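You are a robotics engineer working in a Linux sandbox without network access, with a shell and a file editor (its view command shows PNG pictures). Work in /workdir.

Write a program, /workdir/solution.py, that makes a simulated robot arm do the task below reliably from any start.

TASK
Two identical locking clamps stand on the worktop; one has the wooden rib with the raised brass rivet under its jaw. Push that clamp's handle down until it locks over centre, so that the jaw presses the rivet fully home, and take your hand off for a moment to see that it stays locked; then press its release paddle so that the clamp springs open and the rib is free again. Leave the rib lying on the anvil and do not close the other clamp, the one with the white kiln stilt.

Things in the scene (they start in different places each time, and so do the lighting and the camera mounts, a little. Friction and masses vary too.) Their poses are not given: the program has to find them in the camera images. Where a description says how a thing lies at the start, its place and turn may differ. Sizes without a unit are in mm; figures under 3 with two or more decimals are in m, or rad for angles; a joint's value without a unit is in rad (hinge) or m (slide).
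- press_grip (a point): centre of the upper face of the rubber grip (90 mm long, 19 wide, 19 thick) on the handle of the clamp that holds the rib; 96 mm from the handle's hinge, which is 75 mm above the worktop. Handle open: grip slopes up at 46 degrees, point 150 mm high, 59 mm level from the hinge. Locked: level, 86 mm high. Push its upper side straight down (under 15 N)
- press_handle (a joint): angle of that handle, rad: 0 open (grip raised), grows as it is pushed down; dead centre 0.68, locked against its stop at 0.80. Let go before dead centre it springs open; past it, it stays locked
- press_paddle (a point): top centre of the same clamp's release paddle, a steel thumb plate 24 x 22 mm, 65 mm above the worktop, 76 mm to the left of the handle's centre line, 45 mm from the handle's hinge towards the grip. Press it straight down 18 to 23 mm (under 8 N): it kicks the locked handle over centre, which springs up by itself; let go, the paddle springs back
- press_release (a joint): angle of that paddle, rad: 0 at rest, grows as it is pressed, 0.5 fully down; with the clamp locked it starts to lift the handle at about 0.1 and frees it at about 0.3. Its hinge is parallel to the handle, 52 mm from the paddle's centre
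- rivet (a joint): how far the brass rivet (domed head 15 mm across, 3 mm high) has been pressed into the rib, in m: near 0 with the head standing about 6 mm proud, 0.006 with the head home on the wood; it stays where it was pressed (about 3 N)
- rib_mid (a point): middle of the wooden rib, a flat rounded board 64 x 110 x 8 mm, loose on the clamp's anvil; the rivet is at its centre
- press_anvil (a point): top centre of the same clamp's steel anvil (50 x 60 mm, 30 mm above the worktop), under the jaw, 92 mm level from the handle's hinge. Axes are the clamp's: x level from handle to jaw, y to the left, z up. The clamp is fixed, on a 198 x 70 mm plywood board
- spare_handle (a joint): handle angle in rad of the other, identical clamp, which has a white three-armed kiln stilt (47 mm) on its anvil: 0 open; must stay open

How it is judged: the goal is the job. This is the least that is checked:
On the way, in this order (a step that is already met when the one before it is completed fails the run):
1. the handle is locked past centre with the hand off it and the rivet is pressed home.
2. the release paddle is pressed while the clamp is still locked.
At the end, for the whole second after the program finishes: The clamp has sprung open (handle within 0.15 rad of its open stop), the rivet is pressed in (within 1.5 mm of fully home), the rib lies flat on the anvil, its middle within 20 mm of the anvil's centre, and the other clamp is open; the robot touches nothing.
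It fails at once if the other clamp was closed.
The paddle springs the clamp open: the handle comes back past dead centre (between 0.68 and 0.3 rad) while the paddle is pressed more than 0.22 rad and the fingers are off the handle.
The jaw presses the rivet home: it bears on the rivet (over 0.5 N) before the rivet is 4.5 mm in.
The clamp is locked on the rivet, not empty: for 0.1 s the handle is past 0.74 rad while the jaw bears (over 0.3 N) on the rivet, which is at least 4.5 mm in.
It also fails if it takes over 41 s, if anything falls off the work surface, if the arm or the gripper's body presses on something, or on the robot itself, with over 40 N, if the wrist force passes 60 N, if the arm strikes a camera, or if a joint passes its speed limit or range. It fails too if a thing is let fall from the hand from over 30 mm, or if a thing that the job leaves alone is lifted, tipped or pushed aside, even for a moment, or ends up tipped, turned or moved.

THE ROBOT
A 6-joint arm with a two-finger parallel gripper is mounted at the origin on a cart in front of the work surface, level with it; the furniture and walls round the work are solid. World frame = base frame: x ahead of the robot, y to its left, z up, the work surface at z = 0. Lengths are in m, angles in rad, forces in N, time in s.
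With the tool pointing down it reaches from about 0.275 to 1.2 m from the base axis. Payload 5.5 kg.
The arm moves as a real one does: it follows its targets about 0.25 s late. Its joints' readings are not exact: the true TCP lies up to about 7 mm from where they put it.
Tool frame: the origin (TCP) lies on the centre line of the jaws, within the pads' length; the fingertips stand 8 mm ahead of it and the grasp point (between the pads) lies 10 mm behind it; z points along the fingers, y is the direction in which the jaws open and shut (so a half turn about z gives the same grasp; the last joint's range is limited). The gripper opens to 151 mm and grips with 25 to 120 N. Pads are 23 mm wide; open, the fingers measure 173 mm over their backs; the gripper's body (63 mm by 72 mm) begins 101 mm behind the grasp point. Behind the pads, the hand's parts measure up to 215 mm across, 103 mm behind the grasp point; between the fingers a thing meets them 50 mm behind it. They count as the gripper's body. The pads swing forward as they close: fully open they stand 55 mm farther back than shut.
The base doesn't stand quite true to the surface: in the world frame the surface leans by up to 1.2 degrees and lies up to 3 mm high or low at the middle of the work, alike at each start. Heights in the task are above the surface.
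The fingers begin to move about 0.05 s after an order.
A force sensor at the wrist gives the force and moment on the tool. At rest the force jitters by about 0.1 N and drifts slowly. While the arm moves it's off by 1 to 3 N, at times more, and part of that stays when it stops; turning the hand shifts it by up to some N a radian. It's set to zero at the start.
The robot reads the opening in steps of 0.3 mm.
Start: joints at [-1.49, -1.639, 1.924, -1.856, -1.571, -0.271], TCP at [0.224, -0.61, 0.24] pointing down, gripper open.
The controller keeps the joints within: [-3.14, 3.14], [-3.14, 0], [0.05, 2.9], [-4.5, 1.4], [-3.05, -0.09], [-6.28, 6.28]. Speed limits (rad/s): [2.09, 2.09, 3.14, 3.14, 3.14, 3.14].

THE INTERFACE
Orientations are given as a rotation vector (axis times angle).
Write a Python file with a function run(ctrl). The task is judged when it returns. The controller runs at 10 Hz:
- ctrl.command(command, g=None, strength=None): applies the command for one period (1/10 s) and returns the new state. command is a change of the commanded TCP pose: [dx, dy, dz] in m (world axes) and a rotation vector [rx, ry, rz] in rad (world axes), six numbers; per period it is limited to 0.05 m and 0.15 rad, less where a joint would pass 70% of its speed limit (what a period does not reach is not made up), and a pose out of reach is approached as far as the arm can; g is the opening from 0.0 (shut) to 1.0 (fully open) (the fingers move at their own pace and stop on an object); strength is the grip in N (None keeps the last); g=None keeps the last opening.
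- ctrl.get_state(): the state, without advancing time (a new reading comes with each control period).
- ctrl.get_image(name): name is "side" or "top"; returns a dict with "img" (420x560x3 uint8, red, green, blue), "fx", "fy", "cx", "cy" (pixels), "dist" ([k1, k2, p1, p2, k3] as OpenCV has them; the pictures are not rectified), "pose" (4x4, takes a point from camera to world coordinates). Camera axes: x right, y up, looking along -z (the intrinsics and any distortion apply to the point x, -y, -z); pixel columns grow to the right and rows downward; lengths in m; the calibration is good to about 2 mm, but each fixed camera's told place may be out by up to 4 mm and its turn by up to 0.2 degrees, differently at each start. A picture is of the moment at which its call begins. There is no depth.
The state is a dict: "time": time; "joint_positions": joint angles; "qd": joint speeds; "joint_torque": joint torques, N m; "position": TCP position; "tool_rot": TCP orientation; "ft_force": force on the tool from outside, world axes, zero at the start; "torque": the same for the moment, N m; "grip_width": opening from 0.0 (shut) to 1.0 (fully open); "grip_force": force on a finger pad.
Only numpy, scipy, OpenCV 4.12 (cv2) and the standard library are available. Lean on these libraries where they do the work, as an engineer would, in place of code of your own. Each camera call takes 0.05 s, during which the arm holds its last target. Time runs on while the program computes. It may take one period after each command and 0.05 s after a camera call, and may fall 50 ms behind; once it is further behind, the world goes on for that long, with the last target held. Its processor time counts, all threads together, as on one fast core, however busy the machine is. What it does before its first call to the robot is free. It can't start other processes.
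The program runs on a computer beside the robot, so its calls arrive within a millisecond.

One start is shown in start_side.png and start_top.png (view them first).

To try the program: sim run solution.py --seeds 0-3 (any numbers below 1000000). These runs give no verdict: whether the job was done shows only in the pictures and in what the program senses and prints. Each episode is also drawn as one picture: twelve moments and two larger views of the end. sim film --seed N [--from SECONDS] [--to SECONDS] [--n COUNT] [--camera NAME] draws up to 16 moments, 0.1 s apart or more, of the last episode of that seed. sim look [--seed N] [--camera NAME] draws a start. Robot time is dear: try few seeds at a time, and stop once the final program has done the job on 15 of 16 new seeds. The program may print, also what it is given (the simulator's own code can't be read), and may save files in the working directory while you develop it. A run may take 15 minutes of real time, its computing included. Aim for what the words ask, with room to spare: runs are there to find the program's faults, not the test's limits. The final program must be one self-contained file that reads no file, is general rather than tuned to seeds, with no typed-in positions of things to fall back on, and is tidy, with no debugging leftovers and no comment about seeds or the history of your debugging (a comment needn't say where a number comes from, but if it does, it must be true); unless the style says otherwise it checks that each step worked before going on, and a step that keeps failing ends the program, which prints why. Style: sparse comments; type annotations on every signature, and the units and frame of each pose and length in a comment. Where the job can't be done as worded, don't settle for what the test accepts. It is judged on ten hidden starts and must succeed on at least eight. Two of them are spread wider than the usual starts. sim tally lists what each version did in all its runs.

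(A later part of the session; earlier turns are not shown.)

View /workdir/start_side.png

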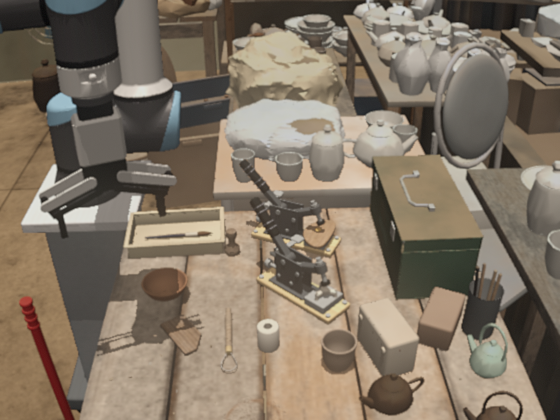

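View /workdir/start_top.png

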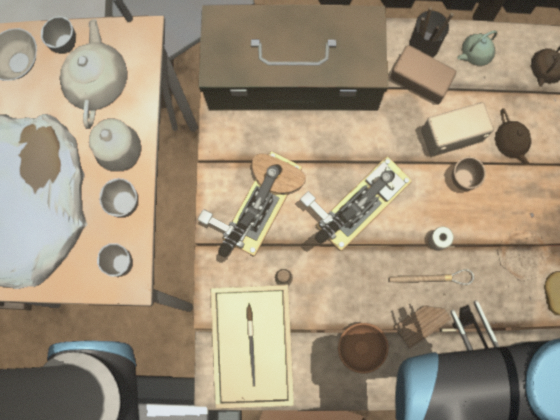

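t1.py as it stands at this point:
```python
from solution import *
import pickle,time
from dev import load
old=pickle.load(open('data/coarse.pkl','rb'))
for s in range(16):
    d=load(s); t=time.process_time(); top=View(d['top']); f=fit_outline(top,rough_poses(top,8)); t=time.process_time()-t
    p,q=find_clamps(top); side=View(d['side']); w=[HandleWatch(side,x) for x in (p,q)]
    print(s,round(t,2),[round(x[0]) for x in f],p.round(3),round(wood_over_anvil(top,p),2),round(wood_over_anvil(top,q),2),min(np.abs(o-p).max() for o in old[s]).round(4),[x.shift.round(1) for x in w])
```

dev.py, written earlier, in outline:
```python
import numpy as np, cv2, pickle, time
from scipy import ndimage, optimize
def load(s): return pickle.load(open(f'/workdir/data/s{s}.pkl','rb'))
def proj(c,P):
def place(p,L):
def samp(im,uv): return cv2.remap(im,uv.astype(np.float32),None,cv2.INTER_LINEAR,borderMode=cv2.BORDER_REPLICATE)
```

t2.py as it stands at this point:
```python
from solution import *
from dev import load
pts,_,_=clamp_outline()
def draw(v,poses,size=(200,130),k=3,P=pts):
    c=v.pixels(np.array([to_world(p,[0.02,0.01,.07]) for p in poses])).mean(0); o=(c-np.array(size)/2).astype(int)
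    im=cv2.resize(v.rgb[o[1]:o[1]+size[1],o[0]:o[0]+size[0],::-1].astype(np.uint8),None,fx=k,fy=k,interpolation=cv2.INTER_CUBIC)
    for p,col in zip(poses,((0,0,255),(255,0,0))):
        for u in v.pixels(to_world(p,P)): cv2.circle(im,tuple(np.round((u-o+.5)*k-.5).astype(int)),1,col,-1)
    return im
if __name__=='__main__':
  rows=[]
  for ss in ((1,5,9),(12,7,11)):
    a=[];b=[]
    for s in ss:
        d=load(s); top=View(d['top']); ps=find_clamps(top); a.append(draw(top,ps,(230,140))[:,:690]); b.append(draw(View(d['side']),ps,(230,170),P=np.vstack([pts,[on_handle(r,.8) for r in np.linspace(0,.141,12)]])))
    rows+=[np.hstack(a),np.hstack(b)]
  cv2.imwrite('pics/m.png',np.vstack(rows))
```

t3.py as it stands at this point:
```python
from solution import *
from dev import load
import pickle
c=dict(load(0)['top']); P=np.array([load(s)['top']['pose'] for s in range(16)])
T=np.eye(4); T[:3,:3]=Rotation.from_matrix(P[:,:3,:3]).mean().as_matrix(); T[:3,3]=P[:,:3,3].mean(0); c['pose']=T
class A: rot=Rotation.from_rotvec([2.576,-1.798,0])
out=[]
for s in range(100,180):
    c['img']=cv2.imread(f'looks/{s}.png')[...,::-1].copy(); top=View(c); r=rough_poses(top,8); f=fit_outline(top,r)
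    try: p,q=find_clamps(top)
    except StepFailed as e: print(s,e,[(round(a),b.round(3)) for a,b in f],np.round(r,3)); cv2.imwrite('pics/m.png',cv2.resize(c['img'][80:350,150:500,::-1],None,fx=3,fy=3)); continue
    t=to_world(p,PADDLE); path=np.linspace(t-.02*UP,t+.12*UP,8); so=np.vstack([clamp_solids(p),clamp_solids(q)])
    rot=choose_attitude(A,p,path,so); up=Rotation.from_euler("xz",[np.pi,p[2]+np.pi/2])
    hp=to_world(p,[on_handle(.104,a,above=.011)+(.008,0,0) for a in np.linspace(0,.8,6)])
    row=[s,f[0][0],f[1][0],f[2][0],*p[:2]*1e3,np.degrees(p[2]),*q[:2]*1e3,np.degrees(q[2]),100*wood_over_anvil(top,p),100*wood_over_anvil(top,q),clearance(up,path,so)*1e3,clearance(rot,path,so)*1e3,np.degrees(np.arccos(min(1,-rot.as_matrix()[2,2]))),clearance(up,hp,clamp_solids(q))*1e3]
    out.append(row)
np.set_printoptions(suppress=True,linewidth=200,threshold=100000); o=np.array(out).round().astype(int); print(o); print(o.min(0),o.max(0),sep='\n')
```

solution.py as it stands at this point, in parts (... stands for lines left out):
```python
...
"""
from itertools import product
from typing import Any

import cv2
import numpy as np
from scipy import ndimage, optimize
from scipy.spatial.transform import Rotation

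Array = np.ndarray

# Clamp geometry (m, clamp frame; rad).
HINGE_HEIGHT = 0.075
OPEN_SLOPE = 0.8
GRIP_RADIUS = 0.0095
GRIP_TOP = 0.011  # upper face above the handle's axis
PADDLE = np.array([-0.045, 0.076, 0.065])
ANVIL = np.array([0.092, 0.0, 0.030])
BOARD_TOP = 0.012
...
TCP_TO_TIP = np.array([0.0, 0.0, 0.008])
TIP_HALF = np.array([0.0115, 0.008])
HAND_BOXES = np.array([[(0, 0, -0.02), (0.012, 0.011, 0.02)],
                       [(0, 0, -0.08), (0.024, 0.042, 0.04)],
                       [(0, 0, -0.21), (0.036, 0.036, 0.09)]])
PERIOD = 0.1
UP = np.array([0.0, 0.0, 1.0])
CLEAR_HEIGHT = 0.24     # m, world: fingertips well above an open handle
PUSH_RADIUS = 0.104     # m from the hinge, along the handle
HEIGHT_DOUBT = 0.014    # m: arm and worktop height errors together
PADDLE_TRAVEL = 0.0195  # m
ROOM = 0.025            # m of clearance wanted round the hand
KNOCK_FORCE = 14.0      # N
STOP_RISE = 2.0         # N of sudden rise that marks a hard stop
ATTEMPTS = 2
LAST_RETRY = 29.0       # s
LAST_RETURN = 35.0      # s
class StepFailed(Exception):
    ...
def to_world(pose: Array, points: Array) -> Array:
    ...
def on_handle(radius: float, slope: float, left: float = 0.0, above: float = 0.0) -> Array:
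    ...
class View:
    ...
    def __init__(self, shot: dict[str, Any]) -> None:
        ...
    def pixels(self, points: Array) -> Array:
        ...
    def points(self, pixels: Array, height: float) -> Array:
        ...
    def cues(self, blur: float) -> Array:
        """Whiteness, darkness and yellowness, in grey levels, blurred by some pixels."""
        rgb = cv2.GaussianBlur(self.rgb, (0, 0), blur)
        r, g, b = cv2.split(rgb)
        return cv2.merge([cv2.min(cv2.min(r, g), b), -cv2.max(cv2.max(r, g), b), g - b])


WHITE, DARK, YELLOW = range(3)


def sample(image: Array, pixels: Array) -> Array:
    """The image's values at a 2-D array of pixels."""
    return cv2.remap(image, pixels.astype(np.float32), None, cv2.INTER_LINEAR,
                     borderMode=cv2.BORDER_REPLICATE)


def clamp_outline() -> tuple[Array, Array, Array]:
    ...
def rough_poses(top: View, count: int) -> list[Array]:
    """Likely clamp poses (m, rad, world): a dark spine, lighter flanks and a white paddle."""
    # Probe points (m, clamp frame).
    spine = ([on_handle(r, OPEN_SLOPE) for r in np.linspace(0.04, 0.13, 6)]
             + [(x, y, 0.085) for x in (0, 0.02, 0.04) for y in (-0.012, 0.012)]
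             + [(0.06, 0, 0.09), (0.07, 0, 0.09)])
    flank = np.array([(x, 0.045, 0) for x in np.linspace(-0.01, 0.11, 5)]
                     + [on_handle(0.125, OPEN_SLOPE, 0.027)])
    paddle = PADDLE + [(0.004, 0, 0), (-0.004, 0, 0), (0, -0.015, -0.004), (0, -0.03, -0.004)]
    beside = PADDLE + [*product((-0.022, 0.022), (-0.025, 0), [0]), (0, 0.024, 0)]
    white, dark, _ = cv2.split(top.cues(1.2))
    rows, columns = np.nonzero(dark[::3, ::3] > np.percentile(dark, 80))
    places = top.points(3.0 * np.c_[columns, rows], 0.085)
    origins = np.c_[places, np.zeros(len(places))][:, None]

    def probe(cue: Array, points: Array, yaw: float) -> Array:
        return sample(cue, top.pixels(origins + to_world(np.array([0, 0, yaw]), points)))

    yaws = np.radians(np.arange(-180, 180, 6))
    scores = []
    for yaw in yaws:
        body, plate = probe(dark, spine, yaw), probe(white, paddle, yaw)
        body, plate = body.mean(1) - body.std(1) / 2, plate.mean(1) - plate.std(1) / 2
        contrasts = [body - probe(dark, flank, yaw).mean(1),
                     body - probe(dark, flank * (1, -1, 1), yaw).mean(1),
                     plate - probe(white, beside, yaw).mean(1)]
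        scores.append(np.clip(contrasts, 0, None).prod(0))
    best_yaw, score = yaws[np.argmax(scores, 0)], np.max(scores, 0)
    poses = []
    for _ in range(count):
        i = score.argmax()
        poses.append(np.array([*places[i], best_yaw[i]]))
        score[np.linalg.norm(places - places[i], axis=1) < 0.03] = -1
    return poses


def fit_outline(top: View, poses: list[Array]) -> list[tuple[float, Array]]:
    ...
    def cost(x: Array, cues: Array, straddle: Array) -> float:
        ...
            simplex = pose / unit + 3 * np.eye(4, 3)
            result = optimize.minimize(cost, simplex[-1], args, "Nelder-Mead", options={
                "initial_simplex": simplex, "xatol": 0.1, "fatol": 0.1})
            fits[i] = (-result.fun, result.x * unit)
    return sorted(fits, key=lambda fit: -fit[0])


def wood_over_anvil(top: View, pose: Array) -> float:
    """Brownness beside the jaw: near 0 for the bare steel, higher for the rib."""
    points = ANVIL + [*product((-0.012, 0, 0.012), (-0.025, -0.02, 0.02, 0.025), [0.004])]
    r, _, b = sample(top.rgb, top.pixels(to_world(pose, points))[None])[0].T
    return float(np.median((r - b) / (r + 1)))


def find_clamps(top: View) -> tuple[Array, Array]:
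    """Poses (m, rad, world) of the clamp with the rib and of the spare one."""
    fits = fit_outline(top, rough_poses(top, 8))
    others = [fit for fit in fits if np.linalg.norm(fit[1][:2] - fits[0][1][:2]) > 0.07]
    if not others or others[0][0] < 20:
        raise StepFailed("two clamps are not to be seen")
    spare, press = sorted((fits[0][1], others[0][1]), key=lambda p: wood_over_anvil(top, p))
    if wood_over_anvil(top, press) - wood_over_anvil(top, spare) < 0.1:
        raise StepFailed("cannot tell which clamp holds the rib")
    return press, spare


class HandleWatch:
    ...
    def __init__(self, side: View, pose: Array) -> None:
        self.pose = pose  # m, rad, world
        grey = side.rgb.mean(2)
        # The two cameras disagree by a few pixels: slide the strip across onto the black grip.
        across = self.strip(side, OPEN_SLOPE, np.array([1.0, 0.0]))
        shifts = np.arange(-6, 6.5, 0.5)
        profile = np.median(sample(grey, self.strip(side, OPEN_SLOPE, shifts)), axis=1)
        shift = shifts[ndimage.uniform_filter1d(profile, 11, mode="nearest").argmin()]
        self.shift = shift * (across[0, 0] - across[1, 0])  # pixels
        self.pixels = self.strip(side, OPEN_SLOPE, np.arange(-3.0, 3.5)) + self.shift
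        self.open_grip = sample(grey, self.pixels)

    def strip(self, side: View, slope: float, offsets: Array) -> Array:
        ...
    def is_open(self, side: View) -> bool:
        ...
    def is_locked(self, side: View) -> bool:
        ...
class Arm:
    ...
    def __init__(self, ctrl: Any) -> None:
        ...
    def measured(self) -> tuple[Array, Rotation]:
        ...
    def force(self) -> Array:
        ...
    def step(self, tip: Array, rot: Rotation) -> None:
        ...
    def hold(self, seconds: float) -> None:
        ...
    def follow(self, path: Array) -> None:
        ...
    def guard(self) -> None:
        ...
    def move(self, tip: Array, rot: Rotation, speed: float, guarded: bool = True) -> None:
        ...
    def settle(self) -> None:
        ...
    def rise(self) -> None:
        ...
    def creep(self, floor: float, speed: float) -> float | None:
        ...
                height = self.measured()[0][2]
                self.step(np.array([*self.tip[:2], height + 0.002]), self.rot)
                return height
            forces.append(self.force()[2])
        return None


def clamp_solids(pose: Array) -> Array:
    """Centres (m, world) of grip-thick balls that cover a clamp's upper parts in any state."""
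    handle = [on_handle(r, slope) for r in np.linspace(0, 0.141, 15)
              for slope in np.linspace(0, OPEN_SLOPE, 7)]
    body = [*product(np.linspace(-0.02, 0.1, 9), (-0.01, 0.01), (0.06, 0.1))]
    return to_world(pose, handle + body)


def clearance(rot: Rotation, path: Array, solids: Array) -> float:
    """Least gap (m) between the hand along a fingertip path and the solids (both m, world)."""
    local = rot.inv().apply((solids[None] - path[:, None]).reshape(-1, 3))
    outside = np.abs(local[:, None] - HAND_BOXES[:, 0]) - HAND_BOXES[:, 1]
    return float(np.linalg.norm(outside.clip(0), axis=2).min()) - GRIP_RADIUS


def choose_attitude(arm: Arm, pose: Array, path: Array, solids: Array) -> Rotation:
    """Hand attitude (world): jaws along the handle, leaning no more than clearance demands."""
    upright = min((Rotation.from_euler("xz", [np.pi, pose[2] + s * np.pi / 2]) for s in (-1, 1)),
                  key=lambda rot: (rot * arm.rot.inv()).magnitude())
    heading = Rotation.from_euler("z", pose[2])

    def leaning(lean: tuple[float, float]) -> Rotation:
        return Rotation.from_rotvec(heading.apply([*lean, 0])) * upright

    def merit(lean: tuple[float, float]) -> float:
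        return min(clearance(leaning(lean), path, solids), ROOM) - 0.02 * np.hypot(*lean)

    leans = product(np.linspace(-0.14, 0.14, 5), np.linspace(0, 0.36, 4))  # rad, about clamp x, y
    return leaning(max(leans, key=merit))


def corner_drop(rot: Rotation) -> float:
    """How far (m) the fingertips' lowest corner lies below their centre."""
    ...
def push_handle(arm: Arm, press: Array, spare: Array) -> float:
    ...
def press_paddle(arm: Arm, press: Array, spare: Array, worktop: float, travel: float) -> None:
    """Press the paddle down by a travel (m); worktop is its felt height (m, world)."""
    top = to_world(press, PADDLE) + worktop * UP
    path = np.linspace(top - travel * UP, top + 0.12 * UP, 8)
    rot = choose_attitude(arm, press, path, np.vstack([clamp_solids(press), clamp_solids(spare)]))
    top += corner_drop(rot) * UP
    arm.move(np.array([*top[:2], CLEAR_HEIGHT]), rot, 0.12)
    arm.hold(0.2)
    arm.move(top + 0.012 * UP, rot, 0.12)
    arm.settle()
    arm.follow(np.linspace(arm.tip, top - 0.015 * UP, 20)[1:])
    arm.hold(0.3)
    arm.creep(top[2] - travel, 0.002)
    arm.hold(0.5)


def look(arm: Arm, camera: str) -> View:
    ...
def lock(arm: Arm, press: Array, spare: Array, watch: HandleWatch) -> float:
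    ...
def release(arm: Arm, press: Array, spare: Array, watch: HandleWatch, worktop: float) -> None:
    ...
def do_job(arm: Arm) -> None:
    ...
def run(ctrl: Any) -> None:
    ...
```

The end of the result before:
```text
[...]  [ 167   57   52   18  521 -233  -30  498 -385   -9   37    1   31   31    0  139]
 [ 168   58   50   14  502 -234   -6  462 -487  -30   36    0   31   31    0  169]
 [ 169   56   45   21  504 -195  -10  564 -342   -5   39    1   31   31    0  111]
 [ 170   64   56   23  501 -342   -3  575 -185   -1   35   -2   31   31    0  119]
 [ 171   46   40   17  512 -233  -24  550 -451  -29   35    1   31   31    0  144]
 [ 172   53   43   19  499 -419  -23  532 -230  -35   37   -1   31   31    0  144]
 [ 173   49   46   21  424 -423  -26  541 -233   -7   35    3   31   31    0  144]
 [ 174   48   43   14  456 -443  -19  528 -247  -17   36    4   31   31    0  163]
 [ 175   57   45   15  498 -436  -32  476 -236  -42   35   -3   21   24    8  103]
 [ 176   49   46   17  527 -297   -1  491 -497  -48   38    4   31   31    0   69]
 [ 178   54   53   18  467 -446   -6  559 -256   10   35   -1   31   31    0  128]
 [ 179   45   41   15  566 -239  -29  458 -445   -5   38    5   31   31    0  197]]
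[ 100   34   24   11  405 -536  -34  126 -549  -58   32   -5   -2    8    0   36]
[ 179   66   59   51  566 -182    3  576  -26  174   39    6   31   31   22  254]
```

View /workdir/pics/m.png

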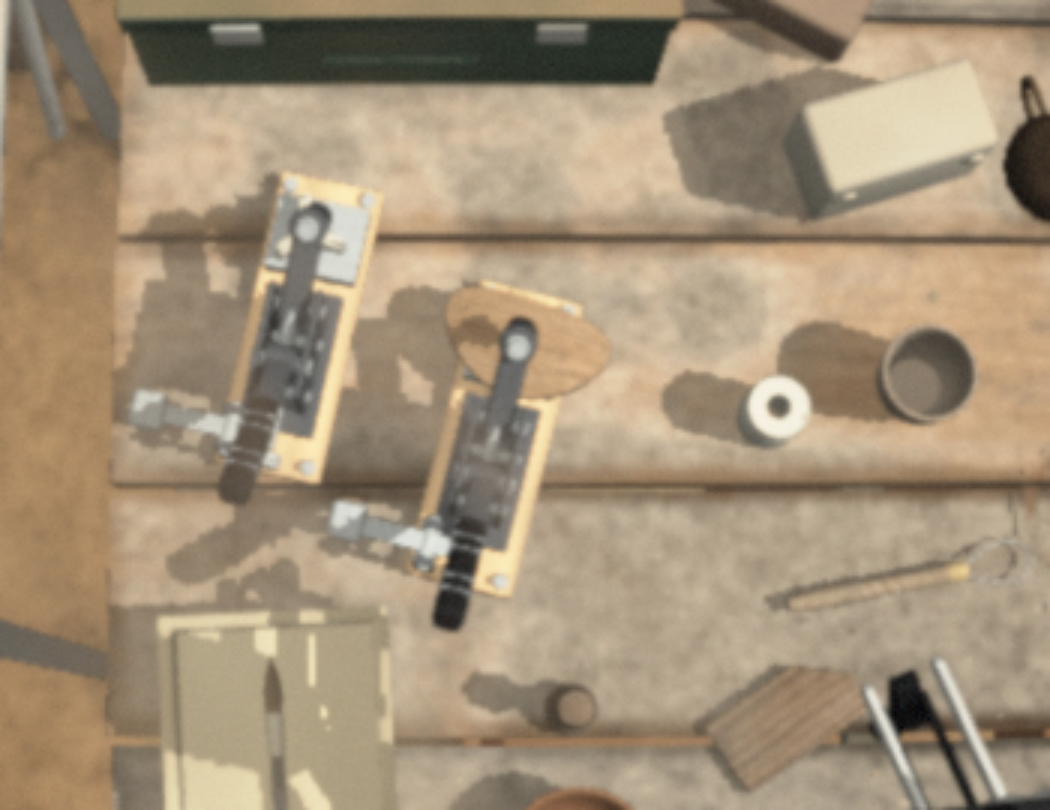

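```bash
cd /workdir; python3 - <<'E'
s=open('solution.py').read()
a=s.index('        """Whiteness, darkness'); b=s.index('def sample(')
s=s[:a]+'''        """Greyness, darkness and yellowness, as ratios that shadows change little; blur in pixels."""
        r, g, b = cv2.split(cv2.GaussianBlur(np.log(self.rgb + 20), (0, 0), blur))
        return 100 * cv2.merge([2 * (b - r), -(r + g) / 2, 3 * (g - b)])


GREY, DARK, YELLOW = range(3)


'''+s[b:]
s=s.replace('WHITE','GREY').replace('white, dark','grey, dark').replace('probe(white','probe(grey').replace('a white paddle','a grey paddle')
open('solution.py','w').write(s)
s=open('t3.py').read()
s=s.replace("print(o);","print(o[np.argsort(o[:,2]-o[:,3])[:12]]);print(o[o[:,13]<25]);")
open('t3.py','w').write(s)
E
python3 t1.py; python3 t3.py
python3 - <<'E'
from solution import *
from dev import load
c=load(0)['top']; o=[]
for s in (117,135,177,132):
    c['img']=cv2.imread(f'looks/{s}.png')[...,::-1].copy(); v=View(c); q=v.cues(.7)
    o.append(np.hstack([v.rgb[100:330,160:460,::-1]]+[cv2.cvtColor(x[100:330,160:460].clip(0,255),cv2.COLOR_GRAY2BGR) for x in (q[...,0]*1.5+200,q[...,1]*1.3+730,q[...,2]*1.5)]))
cv2.imwrite('pics/m.png',cv2.resize(np.vstack(o).astype(np.uint8),None,fx=1.6,fy=1.6))
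E
```

View /workdir/pics/m.png

```text
0 0.25 [40, 32, 17, 13, 11, 10, 8, 7] [ 0.535 -0.229 -0.597] 0.35 0.0 0.0028 [array([-1.2,  0.9]), array([-1.4,  1.5])]
1 0.25 [37, 34, 16, 16, 16, 14, 10, 9] [ 0.52  -0.325  0.017] 0.39 0.04 0.0748 [array([-0.3,  0.4]), array([ 0.3, -0.4])]
2 0.25 [46, 33, 19, 13, 11, 10, 9, 9] [ 0.476 -0.222 -0.543] 0.36 0.03 0.0023 [array([-0.8,  0.6]), array([-1.9,  0.7])]
3 0.25 [41, 38, 15, 15, 15, 7, 7, 7] [ 0.468 -0.338 -0.223] 0.35 0.0 0.0061 [array([-0.4,  0.4]), array([ 0., -0.])]
4 0.25 [41, 36, 16, 15, 13, 11, 11, 8] [ 0.552 -0.282 -0.556] 0.36 -0.0 0.0041 [array([ 0., -0.]), array([-1. ,  1.1])]
5 0.24 [37, 37, 19, 14, 13, 11, 10, 9] [ 0.514 -0.425 -0.415] 0.39 0.02 0.0787 [array([-0.7,  0.7]), array([ 0., -0.])]
6 0.24 [31, 27, 20, 15, 11, 11, 11, 8] [ 0.529 -0.298 -0.361] 0.34 -0.01 0.005 [array([ 0.7, -0.7]), array([ 0.4, -0.2])]
7 0.25 [42, 36, 18, 14, 14, 13, 13, 9] [ 0.457 -0.432 -0.452] 0.36 0.01 0.0042 [array([-2.3,  1.9]), array([-1.2,  0.9])]
8 0.25 [42, 39, 19, 17, 15, 14, 10, 9] [ 0.488 -0.241 -0.093] 0.41 -0.01 0.0026 [array([-0.3,  0.4]), array([-1. ,  1.1])]
9 0.25 [40, 35, 18, 16, 14, 13, 11, 9] [ 0.446 -0.487 -0.093] 0.37 -0.0 0.0014 [array([-4. ,  4.5]), array([-2. ,  2.3])]
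10 0.24 [30, 28, 16, 12, 11, 8, 8, 7] [ 0.554 -0.246 -0.503] 0.36 -0.01 0.0023 [array([-0.4,  0.3]), array([-0.8,  0.7])]
11 0.24 [41, 34, 17, 13, 12, 12, 9, 6] [ 0.468 -0.306 -0.583] 0.36 0.0 0.0011 [array([ 1.6, -1.2]), array([ 1.2, -0.9])]
12 0.25 [44, 37, 17, 14, 13, 13, 13, 10] [ 0.442 -0.407 -0.488] 0.35 -0.01 0.0021 [array([-4.6,  3.8]), array([-2. ,  1.5])]
13 0.25 [29, 29, 15, 14, 12, 11, 9, 9] [ 0.495 -0.322 -0.571] 0.34 -0.0 0.0046 [array([-1.6,  1.2]), array([-2.3,  2. ])]
14 0.25 [37, 34, 15, 15, 14, 11, 11, 6] [ 0.504 -0.352 -0.033] 0.37 0.01 0.0051 [array([-1.7,  1.8]), array([-1.1,  1.1])]
15 0.24 [32, 30, 16, 12, 11, 11, 10, 10] [ 0.567 -0.23  -0.569] 0.35 -0.01 0.0017 [array([-0.8,  0.6]), array([-1.3,  1.6])]
135 two clamps are not to be seen [(32, array([ 0.533, -0.233,  0.012])), (18, array([ 0.195, -0.018,  2.91 ])), (15, array([ 0.45 , -0.512, -0.448])), (12, array([ 0.206, -0.06 , -1.552])), (12, array([ 0.728, -0.385,  1.206])), (9, array([ 0.245, -0.67 , -1.654])), (9, array([ 0.152, -0.011, -3.257])), (6, array([ 0.137, -0.175, -3.146]))] [[ 0.18  -0.019  3.037]
 [ 0.534 -0.233  0.   ]
 [ 0.449 -0.514 -0.419]
 [ 0.246 -0.665 -1.676]
 [ 0.2   -0.066 -1.571]
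 [ 0.15  -0.02  -3.142]
 [ 0.143 -0.181 -3.142]
 [ 0.731 -0.39   1.257]]
174 two clamps are not to be seen [(29, array([ 0.456, -0.443, -0.324])), (15, array([ 0.14 , -0.033,  2.992])), (13, array([ 0.522, -0.262, -0.472])), (10, array([ 0.227, -0.729,  1.659])), (10, array([ 0.701, -0.228,  1.405])), (7, array([ 0.876, -0.619,  2.771])), (7, array([ 0.901, -0.704,  2.755])), (6, array([ 0.902, -0.74 , -0.819]))] [[ 0.512 -0.25  -0.524]
 [ 0.449 -0.449 -0.419]
 [ 0.692 -0.227  1.361]
 [ 0.905 -0.734 -0.838]
 [ 0.144 -0.03   2.932]
 [ 0.224 -0.727  1.78 ]
 [ 0.876 -0.614  2.827]
 [ 0.899 -0.7    2.723]]
177 two clamps are not to be seen [(33, array([ 0.453, -0.361, -0.26 ])), (17, array([ 0.172, -0.017,  2.972])), (12, array([ 0.72 , -0.374,  1.382])), (11, array([ 0.184, -0.061, -1.432])), (9, array([ 0.549, -0.224,  0.044])), (9, array([ 0.228, -0.659, -1.657])), (8, array([ 0.712, -0.322,  1.257])), (7, array([ 0.179, -0.705, -2.888]))] [[ 0.165 -0.014  3.037]
 [ 0.18  -0.061 -1.466]
 [ 0.235 -0.654 -1.676]
 [ 0.456 -0.358 -0.209]
 [ 0.714 -0.328  1.257]
 [ 0.714 -0.372  1.361]
 [ 0.174 -0.703 -2.932]
 [ 0.54  -0.228 -0.105]]
[[ 136   27   26   18  526 -273  -23  466 -408  -27   36    0   31   31    0  100]
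 [ 171   32   28   20  511 -233  -24  550 -450  -30   35    0   31   31    0  143]
 [ 173   31   27   19  423 -422  -26  541 -233   -7   35    3   31   31    0  143]
 [ 113   29   24   15  509 -305  -13  451 -442  -40   35   -1   31   31    0   55]
 [ 146   31   23   14  514 -286  -21  475 -468  -25   35   -1   31   31    0  136]
 [ 116   29   27   18  503 -232   -1  502 -448    1   37    4   31   31    0  177]
 [ 121   29   24   15  534 -256  -12  457 -423  -28   33    0   31   31    0  111]
 [ 144   31   27   17  512 -214  -13  500 -467  -16   37    1   31   31    0  201]
 [ 102   26   25   15  483 -530  -23  531 -283  -18   33   -1   31   31    0  195]
 [ 100   28   26   16  520 -288  -33  439 -427  -27   37    5   31   31    0  129]
 [ 130   29   28   16  557 -359  -18  518 -212    5   35   -3    5   14   11   65]
 [ 128   30   27   15  516 -351  -30  576 -232  -34   35   -2   13   17    4   98]]
[[ 106   42   41   19  535 -381  -18  502 -199  -30   35   -2   24   24    0  112]
 [ 118   44   33   17  521 -331  -28  518 -184  -16   36   -1    6   14   11   77]
 [ 119   38   33   17  461 -320    0  532 -198    1   34   -1   -1   16   11   86]
 [ 128   30   27   15  516 -351  -30  576 -232  -34   35   -2   13   17    4   98]
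 [ 130   29   28   16  557 -359  -18  518 -212    5   35   -3    5   14   11   65]
 [ 131   43   37   16  564 -337  -10  567 -190   -3   38    0   22   22    0   91]
 [ 142   36   34   16  472 -323  -29  536 -205  -29   38    1   13   18    4   93]
 [ 147   39   36   21  471 -294  -12  553 -179   -8   38    1    0   15   11   83]
 [ 153   32   32   15  475 -359  -26  463 -199    8   35    1   10   23   22   54]
 [ 158   29   27   15  502 -406  -14  544 -293  -15   34    0    1    9    8   82]
 [ 175   42   34   16  498 -436  -32  476 -235  -43   35   -4   21   24    8  103]]
[ 100   26   23   12  405 -535  -34  392 -548  -58   32   -5   -1    9    0   36]
[ 179   46   41   21  566 -181    2  576 -163   12   39    6   31   31   22  254]
```

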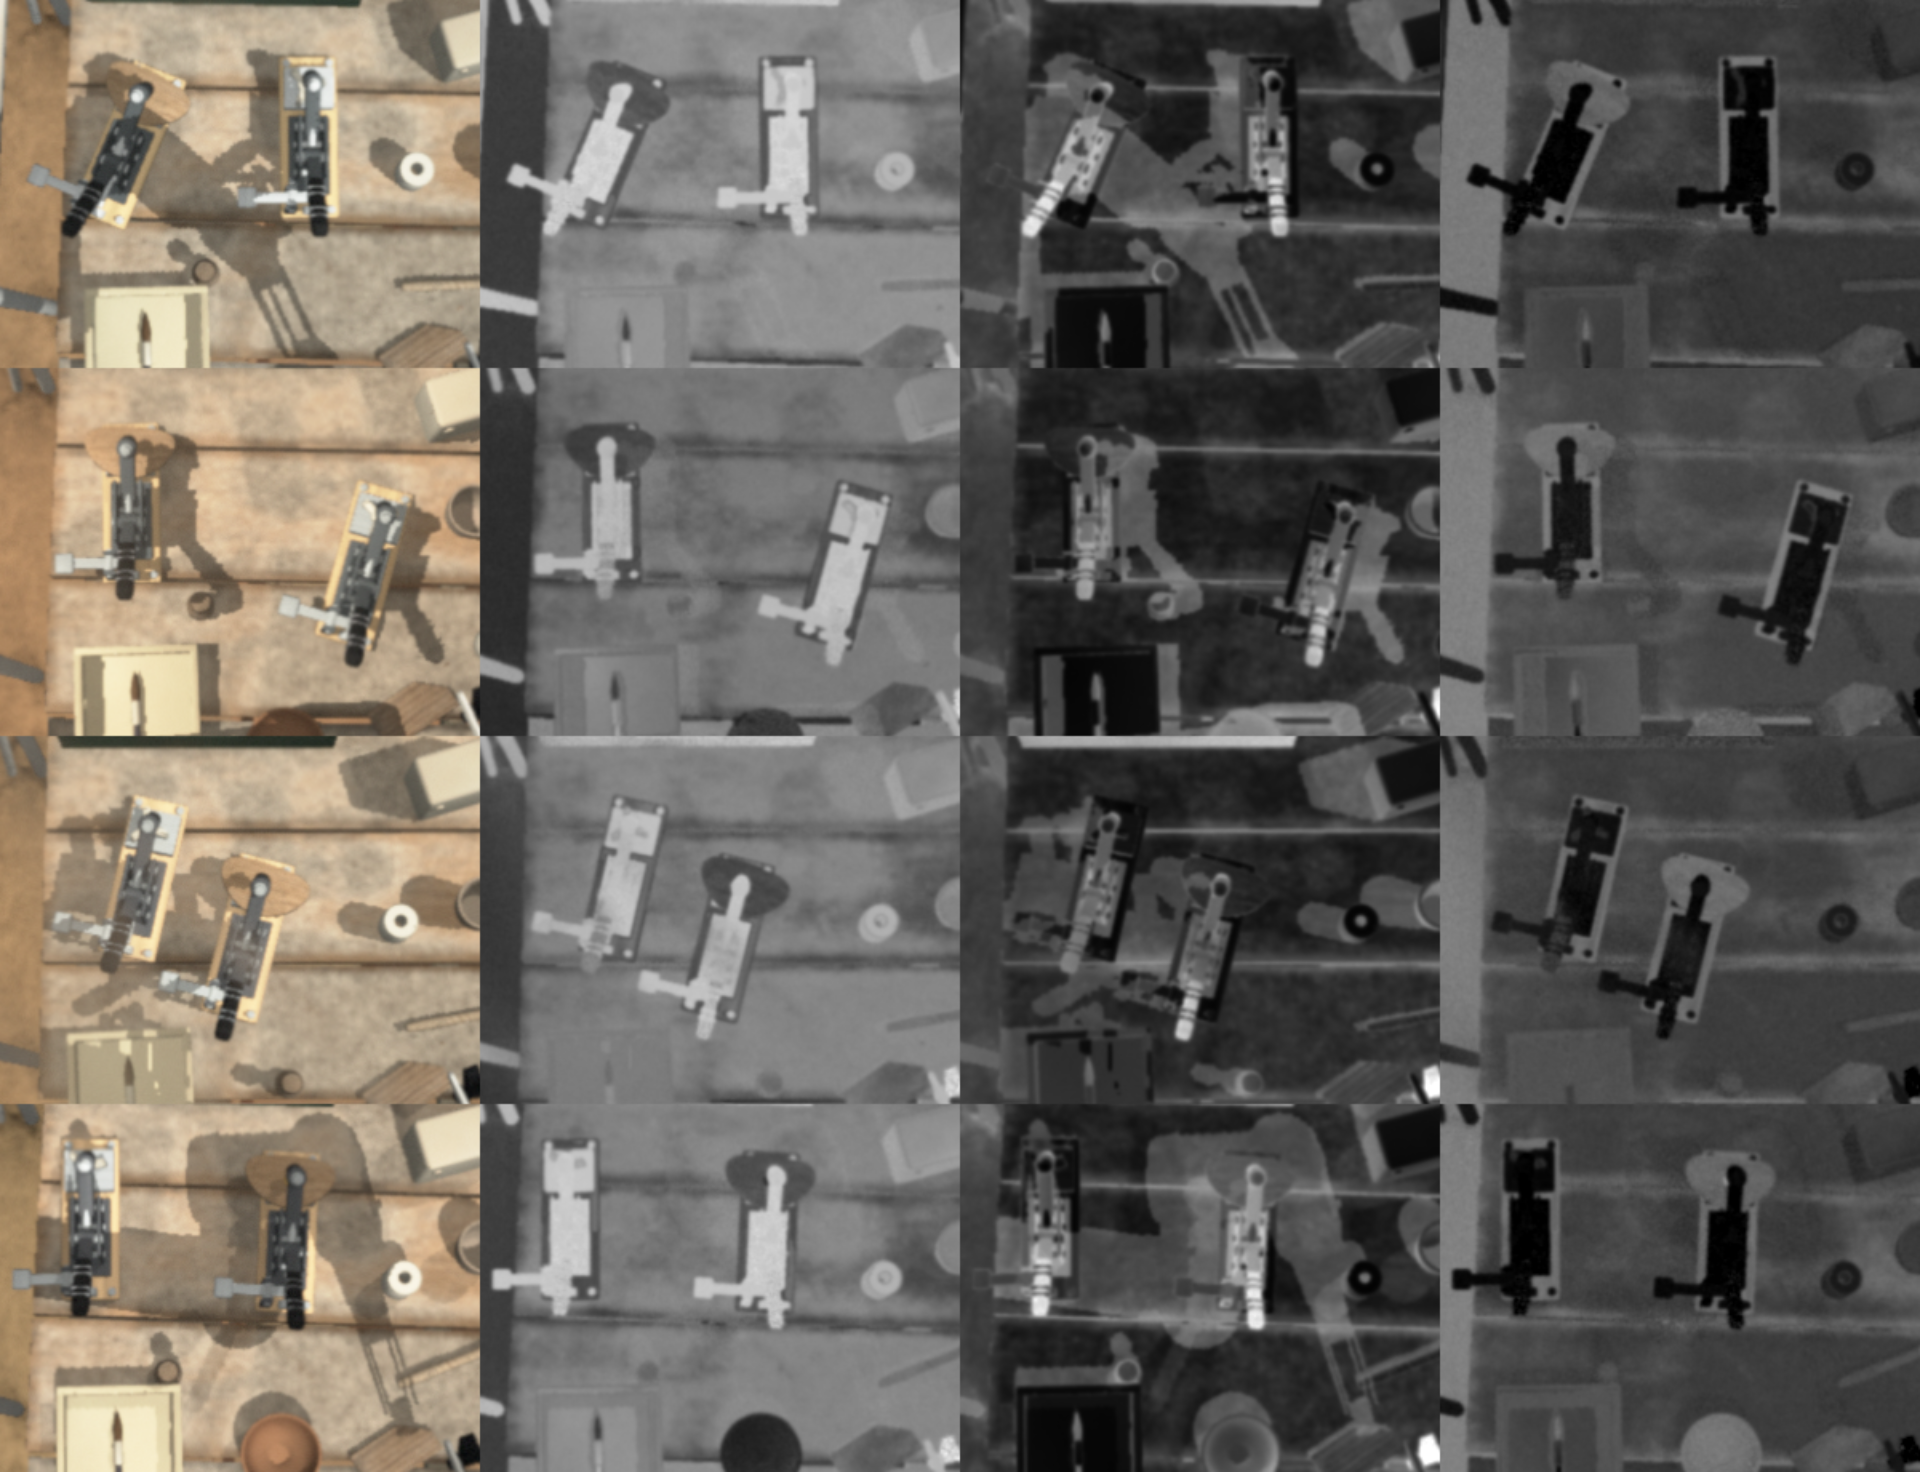

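```bash
cd /workdir; python3 - <<'E'
s=open('solution.py').read()
a=s.index('    def cues('); b=s.index('def wood_over_anvil')
s=s[:a]+'''    def greyness(self, blur: float) -> Array:
        """Blue against red, blurred by some pixels: high on steel, low on wood, lit or shaded."""
        ratio = np.log((self.rgb[..., 2] + 20) / (self.rgb[..., 0] + 20))
        return cv2.GaussianBlur(ratio, (0, 0), blur)


def sample(image: Array, pixels: Array) -> Array:
    """The image's values at a 2-D array of pixels."""
    return cv2.remap(image, pixels.astype(np.float32), None, cv2.INTER_LINEAR,
                     borderMode=cv2.BORDER_REPLICATE)


def clamp_outline() -> tuple[Array, Array]:
    """An open clamp's edges from above: points (m, clamp frame), normals to the browner side."""
    px, py, pz = PADDLE
    edges = [((px - 0.009, py + 0.011, pz), (px + 0.009, py + 0.011, pz), (0, 1, 0)),
             ((-0.035, -0.023, BOARD_TOP), (-0.035, -0.015, BOARD_TOP), (-1, 0, 0))]
    for s in (-1, 1):
        along, across = (s, 0, 0), (0, s, 0)
        edges += [  # paddle, its lever, grip, jaw arm, base plate (front, side), board
            ((px + s * 0.012, py - 0.008, pz), (px + s * 0.012, py + 0.008, pz), along),
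            ((px + s * 0.006, 0.040, 0.061), (px + s * 0.006, 0.060, 0.061), along),
            (on_handle(0.115, OPEN_SLOPE, s * 0.01), on_handle(0.135, OPEN_SLOPE, s * 0.01), across),
            ((0.060, s * 0.0095, 0.085), (0.075, s * 0.0095, 0.09), across),
            ((0.060, s * 0.016, BOARD_TOP), (0.060, s * 0.023, BOARD_TOP), (1, 0, 0)),
            ((-0.02, s * 0.025, BOARD_TOP), (0.055, s * 0.025, BOARD_TOP), across),
            ((-0.02, s * 0.035, BOARD_TOP), (0.060, s * 0.035, BOARD_TOP), (0, -s, 0))]
    starts, ends, normals = (np.array(column) for column in zip(*edges))
    count = 6
    return np.linspace(starts, ends, count, axis=1).reshape(-1, 3), normals.repeat(count, axis=0)


def rough_poses(top: View, count: int) -> list[Array]:
    """Likely clamp poses (m, rad, world): a grey spine and paddle with wood round them."""
    # Probe points (m, clamp frame).
    spine = np.array([on_handle(r, OPEN_SLOPE) for r in (0.05, 0.09, 0.13)]
                     + [*product((-0.02, 0.015, 0.05), (-0.017, 0.017), [BOARD_TOP])]
                     + [(0.065, 0, 0.09), (0.085, 0, 0.09)])
    flank = np.array([(x, 0.034, BOARD_TOP) for x in np.linspace(-0.015, 0.06, 5)])
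    paddle = PADDLE + [(0.004, 0, 0), (-0.004, 0, 0), (0, -0.015, -0.004), (0, -0.03, -0.004)]
    beside = PADDLE + [*product((-0.022, 0.022), (-0.025, 0), [0]), (0, 0.024, 0)]
    grey = top.greyness(1.2)
    rows, columns = np.nonzero(grey[::3, ::3] > np.percentile(grey, 65))
    places = top.points(3.0 * np.c_[columns, rows], HINGE_HEIGHT)
    origins = np.c_[places, np.zeros(len(places))][:, None]

    def probe(points: Array, yaw: float, doubt: float) -> Array:
        values = sample(grey, top.pixels(origins + to_world(np.array([0, 0, yaw]), points)))
        return values.mean(1) + doubt * values.std(1)

    yaws = np.radians(np.arange(-180, 180, 4))
    scores = []
    for yaw in yaws:
        body = probe(spine, yaw, -0.5)
        contrasts = [body - probe(flank, yaw, 0.5), body - probe(flank * (1, -1, 1), yaw, 0.5),
                     probe(paddle, yaw, -0.5) - probe(beside, yaw, 0)]
        scores.append(np.clip(contrasts, 0, None).prod(0))
    best_yaw, score = yaws[np.argmax(scores, 0)], np.max(scores, 0)
    poses = []
    for _ in range(count):
        i = score.argmax()
        poses.append(np.array([*places[i], best_yaw[i]]))
        score[np.linalg.norm(places - places[i], axis=1) < 0.015] = -1
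    return poses


def fit_outline(top: View, poses: list[Array]) -> list[tuple[float, Array]]:
    """Refine poses (m, rad, world) on the edges; gives (mean edge contrast, pose), best first."""
    points, normals = clamp_outline()
    unit = np.array([0.001, 0.001, 0.01])

    def cost(x: Array, grey: Array, straddle: Array) -> float:
        steel, wood = sample(grey, top.pixels(to_world(x * unit, straddle)))
        return float(np.mean(wood - steel))

    fits = [(0.0, pose) for pose in poses]
    for blur, reach in ((1.8, 0.004), (0.7, 0.002)):  # pixels, m
        args = (top.greyness(blur), np.stack([points - reach * normals, points + reach * normals]))
        for i, (_, pose) in enumerate(fits):
            simplex = pose / unit + 3 * np.eye(4, 3)
            result = optimize.minimize(cost, simplex[-1], args, "Nelder-Mead", options={
                "initial_simplex": simplex, "xatol": 0.1, "fatol": 0.001})
            fits[i] = (-result.fun, result.x * unit)
    return sorted(fits, key=lambda fit: -fit[0])


'''+s[b:]
s=s.replace("others[0][0] < 20","others[0][0] < 0.06")
s=s.replace('''    r, _, b = sample(top.rgb, top.pixels(to_world(pose, points))[None])[0].T
    return float(np.median((r - b) / (r + 1)))''','''    return -float(np.median(sample(top.greyness(0.7), top.pixels(to_world(pose, points))[None])))''')
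# clearance planner
a=s.index('def clamp_solids'); b=s.index('def clearance')
s=s[:a]+'''def clamp_solids(pose: Array, lowest_slope: float = OPEN_SLOPE) -> Array:
    """Centres (m, world) of grip-thick balls covering a clamp's top and its handle's sweep."""
    handle = [on_handle(r, slope) for r in np.linspace(0, 0.137, 15)
              for slope in np.arange(lowest_slope, OPEN_SLOPE + 0.01, 0.2)]
    body = [*product(np.linspace(-0.02, 0.04, 4), (-0.008, 0.008), (0.05, 0.075))]
    jaw = [(0.06, 0, 0.085), (0.085, 0, 0.085), (0.08, 0, 0.105)]
    return to_world(pose, handle + body + jaw)


'''+s[b:]
s=s.replace("np.vstack([clamp_solids(press), clamp_solids(spare)]))","solids)").replace("    rot = choose_attitude(arm, press, path, solids)","    solids = np.vstack([clamp_solids(press, 0.0), clamp_solids(spare)])\n    rot = choose_attitude(arm, press, path, solids)")
s=s.replace("- 0.02 * np.hypot(*lean)","- 0.015 * np.hypot(*lean)").replace("np.linspace(-0.14, 0.14, 5), np.linspace(0, 0.36, 4))","np.linspace(-0.2, 0.2, 9), np.linspace(0, 0.4, 5))")
s=s.replace("shifts = np.arange(-6, 6.5, 0.5)","shifts = np.arange(-12, 12.5, 0.5)").replace("profile, 11,","profile, 19,")
open('solution.py','w').write(s)
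s=open('t3.py').read()
s=s.replace("row=[s,f[0][0],f[1][0],f[2][0]","sc=lambda x:max(a for a,b in f if np.hypot(*(b-x)[:2])<.01)*1e3; row=[s,sc(p),sc(q),max([0]+[a*1e3 for a,b in f if min(np.hypot(*(b-p)[:2]),np.hypot(*(b-q)[:2]))>.07])").replace("o[:,2]-o[:,3]","o[:,1:3].min(1)-o[:,3]").replace("clamp_solids(p),","clamp_solids(p,0),").replace("round(a)","round(a,3)")
open('t3.py','w').write(s)
E
sed -i 's/round(x\[0\])/round(x[0]*1000)/' t1.py
python3 t1.py; python3 t3.py
```

```text
0 0.66 [173, 173, 172, 128, 128, 68, 48, 30] [ 0.537 -0.229 -0.589] 0.38 0.01 0.0053 [array([-1.2,  0.9]), array([-1. ,  1.1])]
1 0.64 [181, 181, 181, 177, 81, 46, 36, 33] [ 0.522 -0.325  0.027] 0.44 0.04 0.0643 [array([ 0., -0.]), array([ 0.3, -0.4])]
2 0.65 [198, 198, 131, 84, 56, 38, 32, 32] [ 0.477 -0.221 -0.537] 0.37 0.03 0.0028 [array([-0.8,  0.6]), array([-0.9,  0.4])]
3 0.65 [188, 188, 179, 179, 79, 62, 40, 31] [ 0.469 -0.338 -0.221] 0.39 0.0 0.0042 [array([-0.4,  0.4]), array([ 0.4, -0.3])]
4 0.66 [134, 106, 106, 53, 42, 34, 31, 29] [ 0.554 -0.282 -0.547] 0.41 -0.0 0.005 [array([ 0.8, -0.6]), array([ 0., -0.])]
5 0.65 [162, 162, 120, 120, 120, 35, 31, 19] [ 0.516 -0.426 -0.406] 0.44 0.03 0.0697 [array([ 0., -0.]), array([ 0.4, -0.3])]
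6 0.68 [143, 120, 57, 41, 36, 31, 31, 30] [ 0.531 -0.299 -0.348] 0.37 -0.0 0.0076 [array([ 1.1, -1. ]), array([ 1.3, -0.8])]
7 0.66 [163, 162, 146, 146, 74, 74, 29, 27] [ 0.458 -0.432 -0.45 ] 0.4 0.01 0.0025 [array([-1.5,  1.3]), array([-1.5,  1.3])]
8 0.67 [184, 149, 149, 46, 35, 30, 27, 20] [ 0.49  -0.241 -0.085] 0.47 -0.01 0.0057 [array([ 0., -0.]), array([-0.3,  0.4])]
9 0.71 [161, 161, 140, 140, 33, 33, 30, 22] [ 0.446 -0.488 -0.1  ] 0.41 -0.0 0.0074 [array([-2.6,  3. ]), array([-1.6,  1.9])]
10 0.67 [131, 121, 121, 40, 29, 29, 29, 28] [ 0.556 -0.245 -0.497] 0.4 0.0 0.0042 [array([ 0.4, -0.3]), array([ 0., -0.])]
11 0.66 [176, 134, 134, 65, 61, 37, 31, 31] [ 0.468 -0.305 -0.583] 0.4 0.0 0.001 [array([ 2. , -1.5]), array([ 2.1, -1.4])]
12 0.65 [175, 175, 163, 163, 73, 73, 31, 31] [ 0.443 -0.407 -0.487] 0.39 -0.01 0.001 [array([-1.9,  1.6]), array([-2. ,  1.5])]
13 0.67 [158, 119, 119, 119, 70, 70, 44, 42] [ 0.497 -0.323 -0.566] 0.37 -0.0 0.0008 [array([-1.2,  0.9]), array([-1.1,  1. ])]
14 0.66 [165, 165, 143, 143, 48, 30, 30, 30] [ 0.504 -0.351 -0.035] 0.41 0.01 0.0068 [array([-1.3,  1.5]), array([-1. ,  1.1])]
15 0.68 [123, 102, 102, 55, 34, 30, 28, 28] [ 0.568 -0.23  -0.566] 0.39 -0.0 0.0016 [array([-0.4,  0.3]), array([-0.6,  0.8])]
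[[ 177  134   95   76  453 -362  -15  527 -238  -12   42    4   13   25   13   94]
 [ 169  117   87   62  506 -194   -9  566 -338   -3   45    6   31   31    0  112]
 [ 144  141  103   72  514 -214  -13  501 -467  -16   41    2   31   31    0  202]
 [ 102  134  116   83  484 -530  -22  533 -283  -18   36    0   31   31    0  196]
 [ 152  143  106   66  482 -426  -16  525 -258  -26   43    1   31   31    0  147]
 [ 100  119  105   64  520 -287  -34  438 -426  -28   42    6   31   31    0  129]
 [ 171  152  116   74  513 -233  -23  550 -451  -29   38    1   31   31    0  149]
 [ 143  158  121   77  480 -242  -10  506 -476  -26   39    2   31   31    0  160]
 [ 151  140  118   74  517 -443   -9  510 -288    9   36   -1   21   25    3   83]
 [ 160  167   83   37  491 -193   -2  456 -488    4   37    1   31   31    0  261]
 [ 159  156  121   73  447 -489  -23  498 -272  -16   45    6   31   31    0  166]
 [ 179  151  126   77  567 -238  -29  458 -444   -5   43    5   31   31    0  204]]
[[ 119  152  147   78  461 -320    0  533 -197    2   37    0   -1   19   21   88]
 [ 128  136  104   32  516 -351  -31  579 -231  -32   38    0   18   22    3   98]
 [ 142  171  138   37  472 -322  -30  536 -203  -29   43    1   14   21    8   94]
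 [ 147  169  160   35  471 -294  -13  554 -178   -7   43    2    1   21   21   85]
 [ 158  145  115   36  502 -406  -14  545 -293  -15   37    1    0   13    9   83]]
[ 100  109   83   30  404 -536  -34  391 -549  -58   34   -4   -1   13    0   55]
[ 179  217  176   88  567 -181    3  579 -162   13   45    6   31   31   21  261]
```

```bash
cd /workdir; python3 - <<'E'
s=open('solution.py').read()
s=s.replace('''    others = [fit for fit in fits if np.linalg.norm(fit[1][:2] - fits[0][1][:2]) > 0.07]
''','''    board = np.array([(x, 0, 0) for x in np.linspace(-0.05, 0.12, 9)])  # m, clamp frame
    others = [fit for fit in fits
              if cdist(to_world(fit[1], board), to_world(fits[0][1], board)).min() > 0.06]
''').replace("from scipy.spatial.transform","from scipy.spatial.distance import cdist\nfrom scipy.spatial.transform").replace("np.clip(contrasts, 0, None)","np.clip(contrasts, 0.01, None)").replace("rough_poses(top, 8)","rough_poses(top, 12)")
open('solution.py','w').write(s)
s=open('t3.py').read()
s=s.replace("if min(np.hypot(*(b-p)[:2]),np.hypot(*(b-q)[:2]))>.07","if cdist(to_world(b,B),np.vstack([to_world(p,B),to_world(q,B)])).min()>.06").replace("out=[]","out=[];B=np.array([(x,0,0) for x in np.linspace(-.05,.12,9)]);from t2 import draw;ims={}").replace("rough_poses(top,8)","rough_poses(top,12)").replace("    out.append(row)","    out.append(row); ims[s]=draw(top,(p,q),(240,170),2)").replace("range(100,180)","sorted(int(f[:-4]) for f in __import__('os').listdir('looks'))")
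s+='''
w=[ims[s] for s in o[np.argsort(o[:,1:3].min(1))[:12],0]]; print(o[np.argsort(o[:,1:3].min(1))[:12],0])
cv2.imwrite('pics/m.png',np.vstack([np.hstack(w[i*4:i*4+4]) for i in range(3)]))
'''
open('t3.py','w').write(s)
E
for s in $(seq 180 259); do f=$(sim look --seed $s --camera top | awk '{print $2}'); mv $f looks/$s.png; done
python3 t3.py
```

View /workdir/pics/m.png

```text
Traceback (most recent call last):
  File "/workdir/t3.py", line 7, in <module>
    out=[];B=np.array([(x,0,0) for x in np.linspace(-.05,.12,9)]);from t2 import draw;ims={}
                                                                  ^^^^^^^^^^^^^^^^^^^
  File "/workdir/t2.py", line 3, in <module>
    pts,_,_=clamp_outline()
    ^^^^^^^
ValueError: not enough values to unpack (expected 3, got 2)
```

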